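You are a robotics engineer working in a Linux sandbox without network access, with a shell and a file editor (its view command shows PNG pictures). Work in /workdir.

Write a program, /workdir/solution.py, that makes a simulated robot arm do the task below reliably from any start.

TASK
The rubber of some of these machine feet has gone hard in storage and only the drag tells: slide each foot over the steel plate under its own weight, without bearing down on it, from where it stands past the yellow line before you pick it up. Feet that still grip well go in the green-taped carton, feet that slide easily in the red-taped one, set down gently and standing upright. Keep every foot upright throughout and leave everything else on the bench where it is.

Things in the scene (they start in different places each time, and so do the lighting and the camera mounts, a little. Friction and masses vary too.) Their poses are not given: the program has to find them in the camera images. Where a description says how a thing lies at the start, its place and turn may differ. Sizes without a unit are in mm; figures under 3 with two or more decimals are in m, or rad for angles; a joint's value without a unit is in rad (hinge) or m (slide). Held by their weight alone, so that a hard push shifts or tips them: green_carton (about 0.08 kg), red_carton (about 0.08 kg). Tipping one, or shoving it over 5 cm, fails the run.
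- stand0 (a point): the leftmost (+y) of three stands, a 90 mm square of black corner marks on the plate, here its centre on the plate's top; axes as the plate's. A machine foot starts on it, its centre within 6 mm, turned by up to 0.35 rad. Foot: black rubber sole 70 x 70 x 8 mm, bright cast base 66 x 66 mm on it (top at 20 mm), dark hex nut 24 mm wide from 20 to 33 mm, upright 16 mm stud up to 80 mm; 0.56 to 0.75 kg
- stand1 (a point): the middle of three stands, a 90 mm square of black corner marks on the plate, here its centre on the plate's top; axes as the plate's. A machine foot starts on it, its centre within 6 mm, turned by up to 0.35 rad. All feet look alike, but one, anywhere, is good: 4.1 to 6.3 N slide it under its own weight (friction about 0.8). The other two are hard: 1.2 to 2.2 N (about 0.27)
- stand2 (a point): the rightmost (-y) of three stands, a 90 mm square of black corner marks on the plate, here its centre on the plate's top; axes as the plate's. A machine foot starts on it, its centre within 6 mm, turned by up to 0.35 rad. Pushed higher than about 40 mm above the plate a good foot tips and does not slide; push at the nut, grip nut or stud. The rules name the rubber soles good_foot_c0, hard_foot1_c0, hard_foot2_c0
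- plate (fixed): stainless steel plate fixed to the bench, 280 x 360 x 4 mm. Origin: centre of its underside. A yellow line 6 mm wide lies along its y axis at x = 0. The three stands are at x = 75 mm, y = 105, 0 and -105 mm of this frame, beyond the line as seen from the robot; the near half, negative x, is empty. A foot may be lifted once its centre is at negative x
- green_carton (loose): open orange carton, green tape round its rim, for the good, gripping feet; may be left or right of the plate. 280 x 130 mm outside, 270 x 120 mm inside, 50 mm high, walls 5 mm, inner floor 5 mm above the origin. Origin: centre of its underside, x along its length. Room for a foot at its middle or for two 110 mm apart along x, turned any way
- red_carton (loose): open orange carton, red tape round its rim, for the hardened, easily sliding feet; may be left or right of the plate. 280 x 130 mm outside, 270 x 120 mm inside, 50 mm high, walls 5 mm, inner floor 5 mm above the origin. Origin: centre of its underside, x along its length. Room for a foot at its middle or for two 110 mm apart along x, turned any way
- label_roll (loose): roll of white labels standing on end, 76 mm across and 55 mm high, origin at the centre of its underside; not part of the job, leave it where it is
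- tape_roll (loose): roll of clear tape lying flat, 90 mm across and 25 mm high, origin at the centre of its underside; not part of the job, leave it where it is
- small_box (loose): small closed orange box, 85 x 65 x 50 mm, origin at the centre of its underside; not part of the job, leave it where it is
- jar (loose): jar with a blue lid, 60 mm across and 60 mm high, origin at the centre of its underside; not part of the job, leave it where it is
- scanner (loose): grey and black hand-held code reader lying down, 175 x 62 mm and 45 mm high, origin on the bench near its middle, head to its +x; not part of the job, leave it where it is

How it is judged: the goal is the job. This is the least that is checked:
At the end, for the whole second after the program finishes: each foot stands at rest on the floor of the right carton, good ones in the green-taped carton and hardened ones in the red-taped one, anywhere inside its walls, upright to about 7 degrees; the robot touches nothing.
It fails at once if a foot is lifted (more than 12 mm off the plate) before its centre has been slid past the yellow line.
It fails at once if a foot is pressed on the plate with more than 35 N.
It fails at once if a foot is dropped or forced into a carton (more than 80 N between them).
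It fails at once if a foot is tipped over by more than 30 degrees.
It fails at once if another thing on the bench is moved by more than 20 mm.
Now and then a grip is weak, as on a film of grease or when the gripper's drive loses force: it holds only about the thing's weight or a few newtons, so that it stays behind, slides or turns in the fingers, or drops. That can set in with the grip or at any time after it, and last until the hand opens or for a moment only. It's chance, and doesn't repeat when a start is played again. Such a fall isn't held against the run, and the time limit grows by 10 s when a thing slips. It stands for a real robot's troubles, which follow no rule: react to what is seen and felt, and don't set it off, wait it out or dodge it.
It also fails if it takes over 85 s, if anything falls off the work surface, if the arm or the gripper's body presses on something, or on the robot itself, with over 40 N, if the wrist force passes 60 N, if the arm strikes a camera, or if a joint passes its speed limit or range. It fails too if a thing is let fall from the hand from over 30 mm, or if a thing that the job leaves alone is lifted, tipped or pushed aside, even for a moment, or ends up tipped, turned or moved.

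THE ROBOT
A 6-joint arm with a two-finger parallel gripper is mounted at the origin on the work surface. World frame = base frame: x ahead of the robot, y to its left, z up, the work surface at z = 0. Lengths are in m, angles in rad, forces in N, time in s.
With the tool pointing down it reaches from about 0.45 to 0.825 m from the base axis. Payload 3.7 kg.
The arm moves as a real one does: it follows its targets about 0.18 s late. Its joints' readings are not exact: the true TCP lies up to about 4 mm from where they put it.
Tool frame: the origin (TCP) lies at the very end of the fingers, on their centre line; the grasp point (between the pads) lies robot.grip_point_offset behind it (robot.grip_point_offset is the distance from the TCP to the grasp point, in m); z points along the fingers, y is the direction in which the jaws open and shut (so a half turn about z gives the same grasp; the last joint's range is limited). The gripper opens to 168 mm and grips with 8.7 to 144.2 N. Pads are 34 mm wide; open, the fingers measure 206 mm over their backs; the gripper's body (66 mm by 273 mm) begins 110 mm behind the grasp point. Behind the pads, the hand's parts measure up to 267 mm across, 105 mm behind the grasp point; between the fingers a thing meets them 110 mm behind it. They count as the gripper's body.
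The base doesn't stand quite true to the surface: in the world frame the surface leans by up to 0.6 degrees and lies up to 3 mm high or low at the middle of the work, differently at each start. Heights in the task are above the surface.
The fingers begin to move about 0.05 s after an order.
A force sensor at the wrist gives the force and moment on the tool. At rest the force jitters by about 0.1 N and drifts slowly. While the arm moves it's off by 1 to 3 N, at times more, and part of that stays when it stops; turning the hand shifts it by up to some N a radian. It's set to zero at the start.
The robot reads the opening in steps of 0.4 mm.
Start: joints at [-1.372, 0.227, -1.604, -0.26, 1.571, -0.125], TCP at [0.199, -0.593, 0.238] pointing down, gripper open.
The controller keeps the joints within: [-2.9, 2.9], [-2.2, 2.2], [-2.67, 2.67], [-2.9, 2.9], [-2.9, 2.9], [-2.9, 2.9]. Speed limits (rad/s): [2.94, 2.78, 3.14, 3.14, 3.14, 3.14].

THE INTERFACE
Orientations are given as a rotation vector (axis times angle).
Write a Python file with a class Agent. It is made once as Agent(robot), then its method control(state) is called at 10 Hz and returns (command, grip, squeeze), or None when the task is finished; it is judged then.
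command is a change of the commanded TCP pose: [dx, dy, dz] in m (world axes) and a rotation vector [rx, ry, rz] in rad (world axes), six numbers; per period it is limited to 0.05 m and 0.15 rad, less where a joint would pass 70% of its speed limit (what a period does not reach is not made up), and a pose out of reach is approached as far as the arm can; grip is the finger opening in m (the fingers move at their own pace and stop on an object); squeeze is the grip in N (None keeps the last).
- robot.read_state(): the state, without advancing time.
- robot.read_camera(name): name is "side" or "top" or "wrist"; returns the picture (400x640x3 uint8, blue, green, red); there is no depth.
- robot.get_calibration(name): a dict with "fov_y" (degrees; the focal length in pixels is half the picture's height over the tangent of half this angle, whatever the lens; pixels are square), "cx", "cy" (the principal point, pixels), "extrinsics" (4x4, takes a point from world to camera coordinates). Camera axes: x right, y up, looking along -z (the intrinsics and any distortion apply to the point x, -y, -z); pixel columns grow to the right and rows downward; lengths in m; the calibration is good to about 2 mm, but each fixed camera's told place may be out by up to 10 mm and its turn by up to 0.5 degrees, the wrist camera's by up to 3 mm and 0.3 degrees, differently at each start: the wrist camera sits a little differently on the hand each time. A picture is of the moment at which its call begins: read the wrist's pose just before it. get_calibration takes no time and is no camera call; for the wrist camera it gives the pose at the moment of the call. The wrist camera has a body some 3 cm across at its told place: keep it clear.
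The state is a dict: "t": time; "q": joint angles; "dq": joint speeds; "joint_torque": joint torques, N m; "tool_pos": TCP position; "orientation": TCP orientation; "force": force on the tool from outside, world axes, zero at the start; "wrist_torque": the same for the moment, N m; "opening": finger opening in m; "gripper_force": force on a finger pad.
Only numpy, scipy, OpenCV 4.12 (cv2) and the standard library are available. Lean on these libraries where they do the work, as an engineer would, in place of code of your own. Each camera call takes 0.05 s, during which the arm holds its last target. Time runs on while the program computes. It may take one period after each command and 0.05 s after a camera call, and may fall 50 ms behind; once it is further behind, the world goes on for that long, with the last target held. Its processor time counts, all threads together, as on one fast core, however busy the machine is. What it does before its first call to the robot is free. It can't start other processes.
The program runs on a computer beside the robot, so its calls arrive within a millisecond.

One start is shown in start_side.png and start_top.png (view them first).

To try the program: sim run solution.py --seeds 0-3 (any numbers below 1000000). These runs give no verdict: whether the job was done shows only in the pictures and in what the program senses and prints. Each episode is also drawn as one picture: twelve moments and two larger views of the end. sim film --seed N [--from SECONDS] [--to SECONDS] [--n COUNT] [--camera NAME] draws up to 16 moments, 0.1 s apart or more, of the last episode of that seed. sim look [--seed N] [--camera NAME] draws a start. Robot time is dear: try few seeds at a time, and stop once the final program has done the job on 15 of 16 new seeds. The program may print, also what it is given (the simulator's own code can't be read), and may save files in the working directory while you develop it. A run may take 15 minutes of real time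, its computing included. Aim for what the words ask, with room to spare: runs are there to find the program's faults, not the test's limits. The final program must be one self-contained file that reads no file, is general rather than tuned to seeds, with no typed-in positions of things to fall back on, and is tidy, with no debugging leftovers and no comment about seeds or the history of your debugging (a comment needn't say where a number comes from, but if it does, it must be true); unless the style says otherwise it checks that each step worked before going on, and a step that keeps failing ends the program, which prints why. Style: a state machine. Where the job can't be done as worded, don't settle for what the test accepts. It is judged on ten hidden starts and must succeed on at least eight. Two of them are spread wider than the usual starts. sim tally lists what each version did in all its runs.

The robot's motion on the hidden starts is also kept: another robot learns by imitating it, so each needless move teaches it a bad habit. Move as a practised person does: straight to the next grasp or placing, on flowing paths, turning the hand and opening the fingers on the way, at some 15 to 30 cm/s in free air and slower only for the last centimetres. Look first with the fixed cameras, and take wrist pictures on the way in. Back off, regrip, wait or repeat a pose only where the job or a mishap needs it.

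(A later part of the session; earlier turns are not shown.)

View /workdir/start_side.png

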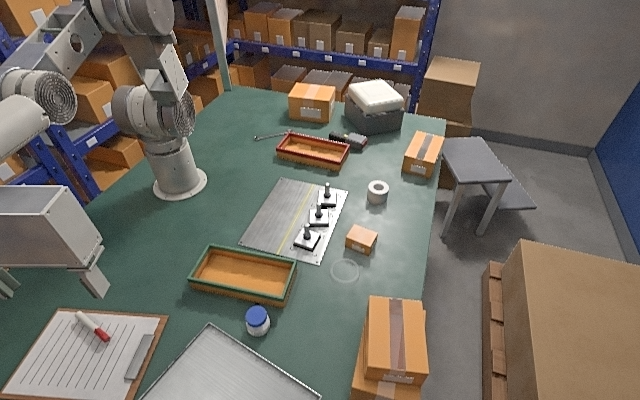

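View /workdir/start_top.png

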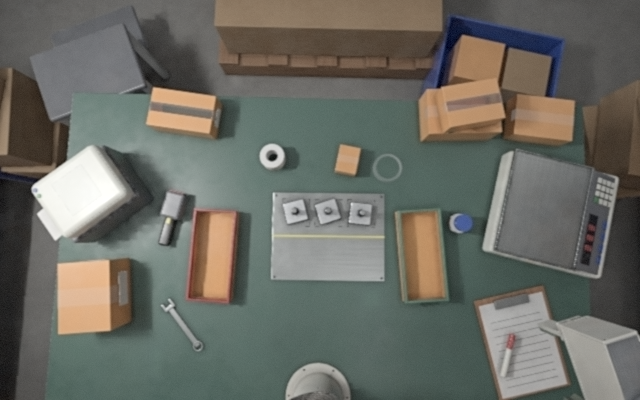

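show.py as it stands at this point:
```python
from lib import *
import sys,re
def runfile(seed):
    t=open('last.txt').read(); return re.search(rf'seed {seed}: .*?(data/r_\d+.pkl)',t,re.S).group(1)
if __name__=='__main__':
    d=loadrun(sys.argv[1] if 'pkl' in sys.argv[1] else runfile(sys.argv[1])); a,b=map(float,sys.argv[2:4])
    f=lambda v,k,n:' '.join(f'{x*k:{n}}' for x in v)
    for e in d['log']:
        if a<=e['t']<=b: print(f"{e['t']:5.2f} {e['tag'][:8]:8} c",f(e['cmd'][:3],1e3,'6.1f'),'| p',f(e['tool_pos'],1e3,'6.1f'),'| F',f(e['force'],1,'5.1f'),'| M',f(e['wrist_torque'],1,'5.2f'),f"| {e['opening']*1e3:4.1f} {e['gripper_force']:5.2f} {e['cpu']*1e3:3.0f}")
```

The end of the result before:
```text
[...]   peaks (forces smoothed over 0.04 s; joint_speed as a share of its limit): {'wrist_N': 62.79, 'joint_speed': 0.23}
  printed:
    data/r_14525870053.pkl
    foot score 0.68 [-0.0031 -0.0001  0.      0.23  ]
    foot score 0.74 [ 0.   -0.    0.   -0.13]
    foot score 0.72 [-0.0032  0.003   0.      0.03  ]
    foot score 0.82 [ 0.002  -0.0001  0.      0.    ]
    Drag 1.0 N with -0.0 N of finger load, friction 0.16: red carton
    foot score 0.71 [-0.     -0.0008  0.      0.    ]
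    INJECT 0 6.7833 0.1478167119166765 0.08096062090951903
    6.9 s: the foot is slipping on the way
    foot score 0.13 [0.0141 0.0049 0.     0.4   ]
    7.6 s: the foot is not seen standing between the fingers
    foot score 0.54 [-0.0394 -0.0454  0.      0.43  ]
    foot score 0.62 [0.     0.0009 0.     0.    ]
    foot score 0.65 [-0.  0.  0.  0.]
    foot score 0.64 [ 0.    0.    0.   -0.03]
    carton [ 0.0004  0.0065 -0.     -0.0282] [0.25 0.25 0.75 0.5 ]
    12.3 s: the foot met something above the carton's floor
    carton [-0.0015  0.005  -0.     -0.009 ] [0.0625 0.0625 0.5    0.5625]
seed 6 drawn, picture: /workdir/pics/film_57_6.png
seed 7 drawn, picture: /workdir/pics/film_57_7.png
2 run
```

```bash
cd /workdir; python3 show.py 6 21.8 28 ; python3 show.py 7 6.6 14
```

View /workdir/pics/film_57_6.png

View /workdir/pics/film_57_7.png

```text
21.85 CARRY    c  491.3 -258.8   95.9 | p  509.3 -205.8   97.2 | F   0.4   0.7  -4.3 | M  0.05  0.07 -0.00 | 22.4 19.97   0
21.95 CARRY    c  484.5 -278.7   95.9 | p  502.7 -225.8   97.6 | F   0.8   2.4  -5.1 | M  0.01  0.02 -0.00 | 22.4 19.97   0
22.05 RESCUE   c  483.8 -250.8   95.9 | p  496.1 -245.8   97.8 | F   0.1  -0.6  -0.1 | M  0.02  0.04 -0.01 | 24.3  0.00   0
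22.15 RESCUE   c  483.8 -250.8   95.9 | p  489.8 -263.9   98.2 | F  -0.2  -7.5   1.6 | M -0.66  0.03 -0.00 | 22.1  0.00   0
22.25 RESCUE   c  483.8 -250.8   95.9 | p  484.7 -262.7   96.3 | F  -0.5  -1.9  -1.1 | M -0.17  0.12 -0.00 |  8.6  0.00   1
22.35 SEARCH   c  483.8 -250.8   97.7 | p  484.3 -254.5   96.9 | F  -1.2   0.8   0.1 | M  0.16  0.04  0.00 |  1.1  0.00   1
22.45 SEARCH   c  483.8 -250.8  103.4 | p  485.3 -251.2   97.9 | F   0.1   0.4  -0.2 | M  0.08 -0.00  0.01 |  3.7  0.00   0
22.55 SEARCH   c  483.9 -249.8  112.1 | p  484.8 -250.4   97.8 | F   0.2  -0.0  -0.2 | M -0.02 -0.03  0.01 | 17.2  0.00   0
22.65 SEARCH   c  484.0 -246.7  122.8 | p  483.2 -249.3   99.3 | F  -0.2   0.7  -2.0 | M -0.00  0.03 -0.01 | 32.5  0.00   1
22.75 SEARCH   c  484.2 -242.2  132.4 | p  483.3 -249.3  106.2 | F   0.3   0.3  -1.0 | M -0.03 -0.01 -0.01 | 48.2  0.00   0
22.85 SEARCH   c  484.5 -237.7  138.3 | p  483.7 -248.6  116.4 | F   0.6  -0.7  -0.8 | M -0.08  0.01  0.00 | 53.1  0.00   0
22.95 SEARCH   c  484.6 -234.1  141.0 | p  484.4 -245.7  126.9 | F   0.0   0.0  -0.6 | M -0.04  0.02  0.00 | 53.9  0.00   0
23.05 SEARCH   c  484.7 -232.7  141.8 | p  485.0 -241.5  135.1 | F  -0.3  -0.3   1.5 | M  0.01  0.01 -0.00 | 53.9  0.00   0
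23.15 SEARCH   c  484.7 -232.7  141.8 | p  485.2 -237.3  139.5 | F  -0.5  -0.2   0.3 | M  0.05  0.02  0.01 | 53.9  0.00   0
23.25 APPROACH c  484.9 -234.0  140.3 | p  485.0 -234.3  141.0 | F  -0.0  -0.1   0.4 | M  0.06  0.03  0.02 | 53.9  0.00 128
23.47 APPROACH c  485.4 -238.1  136.4 | p  484.5 -232.9  141.1 | F   0.2  -0.4   0.4 | M -0.01  0.00  0.01 | 53.9  0.00   0
23.57 APPROACH c  486.3 -245.2  130.2 | p  484.8 -233.3  140.9 | F  -0.1   0.6   0.8 | M  0.08  0.06  0.01 | 53.9  0.00   0
23.67 APPROACH c  487.7 -255.2  121.8 | p  485.9 -236.0  139.3 | F   0.2   0.2   0.9 | M  0.09  0.03  0.01 | 53.9  0.00   1
23.77 APPROACH c  489.1 -265.7  113.6 | p  486.6 -241.4  134.5 | F  -0.6   0.7   0.8 | M  0.09  0.04  0.01 | 53.9  0.00   0
23.87 DESCEND  c  490.1 -273.6  106.0 | p  487.4 -249.6  127.0 | F  -0.6   1.1   1.2 | M  0.03  0.01  0.01 | 53.9  0.00  35
24.02 DESCEND  c  490.8 -278.5   96.8 | p  487.7 -262.3  114.6 | F   1.5   0.3  -0.9 | M -0.02  0.04 -0.02 | 53.9  0.00   0
24.12 DESCEND  c  491.0 -280.3   86.0 | p  489.1 -269.2  109.5 | F   0.5  -0.8   0.2 | M -0.03  0.00  0.00 | 53.9  0.00   0
24.22 DESCEND  c  491.0 -280.5   72.8 | p  490.7 -275.3  102.9 | F  -0.0  -1.2   0.9 | M -0.08 -0.01  0.01 | 53.9  0.00   0
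24.32 DESCEND  c  491.0 -280.5   58.7 | p  491.8 -279.3   93.8 | F   0.6  -0.4   1.5 | M -0.07 -0.03 -0.01 | 53.9  0.00   0
24.42 DESCEND  c  491.0 -280.5   46.6 | p  492.2 -281.1   82.2 | F  -0.3  -0.2   0.3 | M -0.03  0.03  0.01 | 53.9  0.00   0
24.52 DESCEND  c  491.0 -280.5   37.4 | p  492.2 -281.4   68.9 | F   0.1  -0.5   0.0 | M -0.01 -0.00 -0.01 | 53.9  0.00   0
24.62 DESCEND  c  491.0 -280.5   31.7 | p  491.9 -281.2   55.7 | F   0.1   1.5   0.6 | M  0.01  0.02 -0.01 | 53.9  0.00   0
24.72 DESCEND  c  491.0 -280.5   29.0 | p  491.5 -281.0   44.3 | F  -0.7  -0.2  -0.1 | M  0.00  0.04  0.02 | 53.9  0.00   0
24.82 DESCEND  c  491.0 -280.5   27.9 | p  491.1 -280.7   36.1 | F  -0.4  -0.9   0.4 | M -0.00  0.05  0.02 | 53.9  0.00   0
24.92 GRIP     c  491.0 -280.5   27.8 | p  491.1 -280.7   31.6 | F   0.8  -0.3  -0.3 | M  0.01  0.01 -0.01 | 53.9  0.00   0
25.02 GRIP     c  491.0 -280.5   27.8 | p  491.3 -280.9   29.8 | F   0.0  -0.3   0.2 | M -0.00  0.03  0.01 | 50.5  0.00  63
25.17 GRIP     c  491.0 -280.5   27.8 | p  491.5 -281.0   29.1 | F   0.3   0.2   0.4 | M  0.01  0.03 -0.01 | 29.5  0.00   0
25.27 GRIP     c  491.0 -280.5   27.8 | p  491.6 -281.1   29.0 | F  -1.6   1.5   5.4 | M  0.47  0.52  0.00 | 23.2 20.02   0
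25.37 CARRY    c  491.0 -280.5   29.6 | p  491.7 -281.1   29.0 | F  -3.0   3.1   8.7 | M  0.82  0.92 -0.01 | 23.2 20.03   0
25.47 CARRY    c  491.0 -280.5   35.3 | p  491.7 -281.1   29.0 | F  -3.2   3.2   8.8 | M  0.84  0.96 -0.01 | 23.2 20.03   0
25.57 CARRY    c  491.0 -280.5   44.6 | p  491.3 -280.8   29.1 | F   2.7  -2.2  -1.4 | M -0.51 -0.50 -0.01 | 22.8 19.99   1
25.67 CARRY    c  491.0 -280.5   57.8 | p  489.4 -279.4   30.5 | F   0.2  -0.5  -7.9 | M  0.02  0.04 -0.01 | 22.8 19.98   0
25.77 CARRY    c  490.6 -281.6   71.9 | p  489.0 -279.1   37.1 | F   0.1  -0.2  -7.7 | M  0.04  0.06 -0.01 | 22.8 19.98   0
25.87 CARRY    c  488.6 -286.3   83.3 | p  490.0 -279.9   49.0 | F   0.2  -0.5  -6.4 | M  0.01 -0.02  0.02 | 22.8 19.99   1
25.97 CARRY    c  484.7 -295.8   90.9 | p  490.4 -281.0   62.6 | F   0.5  -0.2  -5.8 | M  0.12  0.01  0.02 | 22.8 19.99   0
26.07 CARRY    c  478.7 -310.2   94.8 | p  489.9 -284.2   75.8 | F  -0.1   1.0  -4.2 | M  0.20 -0.05 -0.01 | 22.8 19.99   0
26.17 CARRY    c  471.1 -328.2   95.9 | p  487.6 -291.0   86.3 | F   1.5   0.9  -5.4 | M  0.25 -0.07 -0.01 | 22.8 19.99   0
26.27 CARRY    c  463.6 -346.4   95.9 | p  483.0 -302.3   92.6 | F   2.1  -0.1  -5.3 | M  0.20 -0.07  0.02 | 22.8 19.99   1
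26.37 SET_DOWN c  457.8 -360.1   94.3 | p  476.4 -317.6   95.4 | F   0.5   1.2  -8.1 | M  0.12  0.02 -0.00 | 22.8 19.99  17
26.52 SET_DOWN c  454.2 -368.3   89.2 | p  466.0 -341.0   96.6 | F  -0.6  -1.4  -5.1 | M -0.11  0.11  0.01 | 22.8 19.99   0
26.62 SET_DOWN c  452.7 -371.6   80.4 | p  460.9 -352.5   95.6 | F  -0.5  -0.5  -4.9 | M -0.06  0.05  0.00 | 22.8 19.99   0
26.72 SET_DOWN c  452.7 -371.3   68.6 | p  456.8 -362.4   92.4 | F  -0.0  -0.9  -4.5 | M -0.16  0.08 -0.00 | 22.8 19.99   0
26.82 SET_DOWN c  453.0 -370.5   56.9 | p  454.4 -368.8   85.8 | F  -0.6  -0.8  -4.5 | M -0.12  0.16  0.01 | 22.8 19.99   0
26.92 SET_DOWN c  453.0 -370.5   47.8 | p  453.8 -371.4   76.3 | F   0.3  -1.6  -5.5 | M -0.11  0.05 -0.01 | 22.8 19.99   0
27.02 SET_DOWN c  453.0 -370.5   42.0 | p  453.6 -371.4   64.9 | F   0.0  -0.4  -2.3 | M  0.07  0.05  0.00 | 22.8 21.55   0
27.12 SET_DOWN c  453.0 -370.5   38.8 | p  454.8 -373.0   56.7 | F   2.5  -2.4   2.7 | M -0.53 -0.57 -0.08 | 21.3 19.26   1
 6.68 CARRY    c  426.2 -228.3   90.5 | p  425.3 -184.3   73.9 | F   0.5   1.2  -5.4 | M  0.21  0.01  0.01 | 22.8 20.00   0
 6.78 CARRY    c  426.9 -248.7   91.4 | p  426.2 -199.2   83.4 | F   0.2  -0.2  -5.3 | M  0.17  0.00  0.01 | 22.8 20.00   0
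 6.88 RESCUE   c  426.8 -222.0   91.4 | p  427.1 -216.7   89.7 | F   0.2  -0.3   0.0 | M  0.10  0.05  0.00 | 25.1  0.00   0
 6.98 RESCUE   c  426.8 -222.0   91.4 | p  427.9 -234.1   93.1 | F   0.7  -6.1   3.0 | M -0.65 -0.08  0.01 | 26.9  0.00   0
 7.08 RESCUE   c  426.8 -222.0   91.4 | p  426.0 -232.8   91.2 | F  -0.8  -1.9  -0.5 | M -0.16  0.06 -0.01 | 23.6  0.00   0
 7.18 RELEASE  c  426.8 -222.0   91.7 | p  426.6 -225.2   91.7 | F   0.1   0.7  -0.0 | M  0.16  0.01 -0.00 | 10.1  0.00   0
 7.28 RELEASE  c  426.8 -222.0   91.7 | p  427.9 -222.4   93.0 | F   0.6   0.2   0.8 | M  0.07 -0.02  0.00 |  7.1  0.00   0
 7.38 RELEASE  c  426.8 -222.0   91.7 | p  427.7 -221.9   92.8 | F   0.1  -0.0   0.2 | M -0.00  0.03 -0.01 | 20.6  0.00   0
 7.48 RELEASE  c  426.8 -222.0   91.7 | p  427.4 -221.8   92.6 | F   0.2  -0.0   0.1 | M  0.01  0.01 -0.00 | 35.9  0.00   0
 7.58 SEARCH   c  426.8 -222.0   93.6 | p  427.3 -221.9   92.6 | F  -0.0  -0.2   0.3 | M  0.00  0.02  0.00 | 50.1  0.00  72
 7.73 SEARCH   c  426.8 -222.0   99.2 | p  427.0 -222.1   92.4 | F   0.6  -0.1   0.5 | M -0.03 -0.01  0.00 | 53.9  0.00   0
 7.83 SEARCH   c  426.8 -220.9  107.8 | p  425.8 -221.3   91.9 | F   0.2  -0.1  -1.4 | M  0.01  0.02 -0.00 | 53.9  0.00   1
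 7.93 SEARCH   c  426.8 -217.0  118.2 | p  425.3 -221.0   94.8 | F  -0.1  -0.2  -1.8 | M -0.00  0.02  0.00 | 53.9  0.00   0
 8.03 SEARCH   c  426.8 -210.8  127.6 | p  425.8 -221.2  102.3 | F   0.0  -1.6  -0.4 | M -0.08  0.00  0.00 | 53.9  0.00   0
 8.13 SEARCH   c  426.7 -204.1  133.4 | p  426.2 -219.5  112.0 | F  -0.5  -0.3   0.4 | M -0.08  0.02 -0.00 | 53.9  0.00   0
 8.23 SEARCH   c  426.7 -198.4  136.2 | p  426.6 -215.3  121.9 | F   1.3  -0.8  -0.0 | M -0.06  0.02 -0.00 | 53.9  0.00   0
 8.33 SEARCH   c  426.6 -195.7  137.2 | p  427.0 -209.6  130.2 | F   0.6   0.0  -0.0 | M -0.00 -0.01  0.01 | 53.9  0.00   0
 8.43 SEARCH   c  426.6 -195.2  137.4 | p  427.2 -203.5  135.1 | F  -0.5   0.3   0.4 | M  0.06  0.04  0.01 | 53.9  0.00   0
 8.53 SEARCH   c  426.6 -195.2  137.4 | p  427.6 -199.2  137.6 | F  -0.0   0.1   0.8 | M  0.06  0.00 -0.01 | 53.9  0.00   0
 8.63 APPROACH c  425.1 -198.1  137.0 | p  427.4 -196.8  138.0 | F   0.4  -0.3   0.3 | M  0.05  0.01 -0.01 | 53.9  0.00 131
 8.86 APPROACH c  421.0 -205.8  135.4 | p  426.5 -195.6  137.4 | F   0.4  -0.2  -0.1 | M  0.03 -0.01  0.01 | 53.9  0.00   0
 8.96 APPROACH c  415.2 -216.7  131.7 | p  425.6 -196.7  137.1 | F   1.0   1.2   0.3 | M  0.12 -0.05  0.00 | 53.9  0.00   0
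 9.06 APPROACH c  408.0 -230.3  125.9 | p  423.2 -201.7  136.7 | F   0.8   1.4  -0.1 | M  0.14 -0.05  0.00 | 53.9  0.00   0
 9.16 APPROACH c  400.9 -243.7  118.4 | p  419.0 -211.0  134.9 | F   2.2   0.6   0.2 | M  0.10 -0.03  0.00 | 53.9  0.00   0
 9.26 APPROACH c  395.4 -254.1  110.7 | p  412.8 -223.0  130.3 | F   0.5  -0.1  -1.4 | M  0.03  0.00 -0.01 | 53.9  0.00   0
 9.36 DESCEND  c  391.3 -261.8  102.7 | p  405.7 -235.9  123.5 | F  -0.3  -0.6   0.2 | M -0.04  0.03  0.00 | 53.9  0.00  44
 9.51 DESCEND  c  388.7 -266.9   93.1 | p  396.6 -250.7  112.5 | F  -0.2  -1.0  -0.6 | M -0.06  0.09  0.00 | 53.9  0.00   1
 9.61 DESCEND  c  387.5 -269.2   81.9 | p  393.9 -257.6  107.3 | F  -0.6   0.8   1.2 | M -0.02  0.01  0.02 | 53.9  0.00   0
 9.71 DESCEND  c  387.2 -269.6   68.4 | p  391.5 -263.6  100.0 | F  -0.3  -0.1   0.6 | M -0.06  0.04 -0.01 | 53.9  0.00   0
 9.81 DESCEND  c  387.2 -269.6   54.3 | p  389.4 -267.6   89.9 | F  -0.3  -1.4   0.2 | M -0.06  0.04 -0.00 | 53.9  0.00   0
 9.91 DESCEND  c  387.2 -269.6   42.2 | p  388.4 -269.6   77.9 | F   0.6  -0.9   0.7 | M -0.04  0.04 -0.00 | 53.9  0.00   0
10.01 DESCEND  c  387.2 -269.6   33.0 | p  387.9 -270.1   64.4 | F   0.6   0.8   0.5 | M -0.02  0.01 -0.00 | 53.9  0.00   0
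10.11 DESCEND  c  387.2 -269.6   27.4 | p  387.3 -269.8   50.9 | F   0.1  -0.0  -0.8 | M  0.00  0.01 -0.01 | 53.9  0.00   0
10.21 DESCEND  c  387.2 -269.6   24.6 | p  386.8 -269.3   39.5 | F  -0.4  -0.1  -1.1 | M -0.00  0.00 -0.00 | 53.9  0.00   1
10.31 DESCEND  c  387.2 -269.6   23.6 | p  386.5 -269.0   31.2 | F  -0.4   0.3  -1.1 | M -0.01  0.01 -0.00 | 53.9  0.00   0
10.41 GRIP     c  387.2 -269.6   23.4 | p  386.5 -269.1   26.7 | F  -0.5  -0.3  -0.3 | M  0.01  0.00 -0.00 | 53.9  0.00   0
10.51 GRIP     c  387.2 -269.6   23.4 | p  387.1 -269.6   25.2 | F  -0.1  -0.3  -0.1 | M  0.01  0.01  0.01 | 50.5  0.00  74
10.66 GRIP     c  387.2 -269.6   23.4 | p  387.6 -270.2   25.0 | F   0.1  -0.2   0.3 | M  0.00  0.01  0.00 | 29.5  0.00   1
10.76 GRIP     c  387.2 -269.6   23.4 | p  387.7 -270.3   24.9 | F   0.1  -0.1   1.7 | M  0.13 -0.08 -0.02 | 22.8 20.00   0
10.86 CARRY    c  387.2 -269.6   25.3 | p  387.8 -270.3   24.9 | F  -0.5   1.1   6.3 | M  0.39  0.13 -0.02 | 22.8 20.02   0
10.96 CARRY    c  387.2 -269.6   30.9 | p  387.8 -270.3   24.8 | F  -0.5   1.6   7.7 | M  0.47  0.15 -0.02 | 22.8 20.03   1
11.06 CARRY    c  387.2 -269.6   40.3 | p  387.3 -269.9   25.0 | F   1.5  -1.4   0.6 | M -0.40 -0.39 -0.01 | 22.8 19.99   0
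11.16 CARRY    c  387.2 -269.6   53.4 | p  385.4 -268.0   26.3 | F  -0.6   0.2  -8.7 | M  0.09  0.08 -0.01 | 22.8 19.98   0
11.26 CARRY    c  387.8 -270.7   67.5 | p  385.2 -267.8   33.1 | F  -0.3  -0.8  -6.9 | M  0.02 -0.02 -0.01 | 22.8 19.98   0
11.36 CARRY    c  390.3 -275.1   78.9 | p  385.8 -268.4   44.3 | F  -0.0   0.3  -7.3 | M  0.03 -0.00  0.01 | 22.8 19.98   0
11.46 CARRY    c  395.3 -284.2   86.5 | p  386.9 -269.7   57.8 | F  -0.0   0.3  -7.0 | M  0.12  0.07  0.00 | 22.8 19.98   0
11.56 CARRY    c  402.9 -297.8   90.4 | p  389.3 -273.2   71.4 | F  -1.3   0.2  -6.0 | M  0.19  0.12 -0.01 | 22.8 19.98   0
11.66 CARRY    c  412.0 -314.3   91.4 | p  393.5 -280.0   82.3 | F  -1.0   1.7  -5.4 | M  0.24  0.13 -0.00 | 22.8 19.98   1
11.76 SET_DOWN c  420.4 -328.6   89.7 | p  399.5 -290.6   89.4 | F  -1.0  -0.2  -5.0 | M  0.23  0.12 -0.00 | 22.8 19.98  19
11.91 SET_DOWN c  426.2 -337.7   84.4 | p  409.3 -309.1   92.4 | F  -0.6   0.2  -5.4 | M -0.00  0.05  0.01 | 22.8 19.98   1
12.01 SET_DOWN c  429.5 -342.2   75.4 | p  415.3 -319.9   91.5 | F  -0.0  -0.3  -6.0 | M  0.03  0.03  0.01 | 22.8 19.98   0
12.11 SET_DOWN c  430.5 -342.7   63.5 | p  421.6 -330.4   88.5 | F   0.6  -0.5  -5.1 | M -0.12 -0.08 -0.00 | 22.8 19.98   1
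12.21 SET_DOWN c  430.6 -342.1   51.8 | p  426.1 -337.5   81.5 | F   1.5  -0.9  -4.6 | M -0.16 -0.10  0.01 | 22.8 19.98   0
12.31 CARRY    c  430.6 -342.1   73.4 | p  428.5 -340.8   71.5 | F  -3.6   5.3  10.7 | M  0.36  1.14 -0.01 | 22.8 20.09   0
12.41 CARRY    c  430.6 -342.1   77.8 | p  429.6 -342.3   62.3 | F   1.6  -2.0  -7.7 | M -0.25 -0.32 -0.00 | 22.8 19.89   0
12.51 CARRY    c  430.6 -342.1   82.8 | p  427.9 -340.2   62.1 | F  -1.1   0.5 -10.3 | M  0.23  0.09 -0.02 | 22.8 19.88   0
12.61 SET_DOWN c  430.4 -341.5   86.0 | p  429.7 -342.0   73.6 | F   1.0  -0.8  -6.6 | M -0.04 -0.02  0.01 | 22.8 19.90  17
12.76 SET_DOWN c  430.0 -340.4   83.8 | p  431.6 -343.7   84.7 | F   0.5  -0.6  -4.7 | M -0.02 -0.07  0.00 | 22.8 19.90   0
12.86 SET_DOWN c  429.7 -339.3   75.4 | p  430.7 -342.3   85.3 | F  -0.2   0.1  -6.8 | M  0.09  0.09  0.01 | 22.8 19.90   0
12.96 SET_DOWN c  429.3 -338.2   63.4 | p  430.8 -341.9   85.3 | F  -0.3  -0.2  -5.1 | M  0.03  0.04 -0.01 | 22.8 19.90   0
13.06 SET_DOWN c  429.1 -337.6   51.7 | p  431.2 -341.5   81.8 | F   0.1  -1.2  -3.6 | M -0.01 -0.04 -0.01 | 22.8 19.90   0
13.16 SET_DOWN c  429.1 -337.6   42.9 | p  430.4 -339.9   71.9 | F  -0.4  -0.3  -5.8 | M  0.04  0.01 -0.00 | 22.8 19.90   1
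13.26 SET_DOWN c  429.1 -337.6   37.3 | p  430.4 -339.6   61.1 | F  -0.4  -1.0  -1.1 | M  0.14 -0.00 -0.02 | 22.8 19.98   0
```

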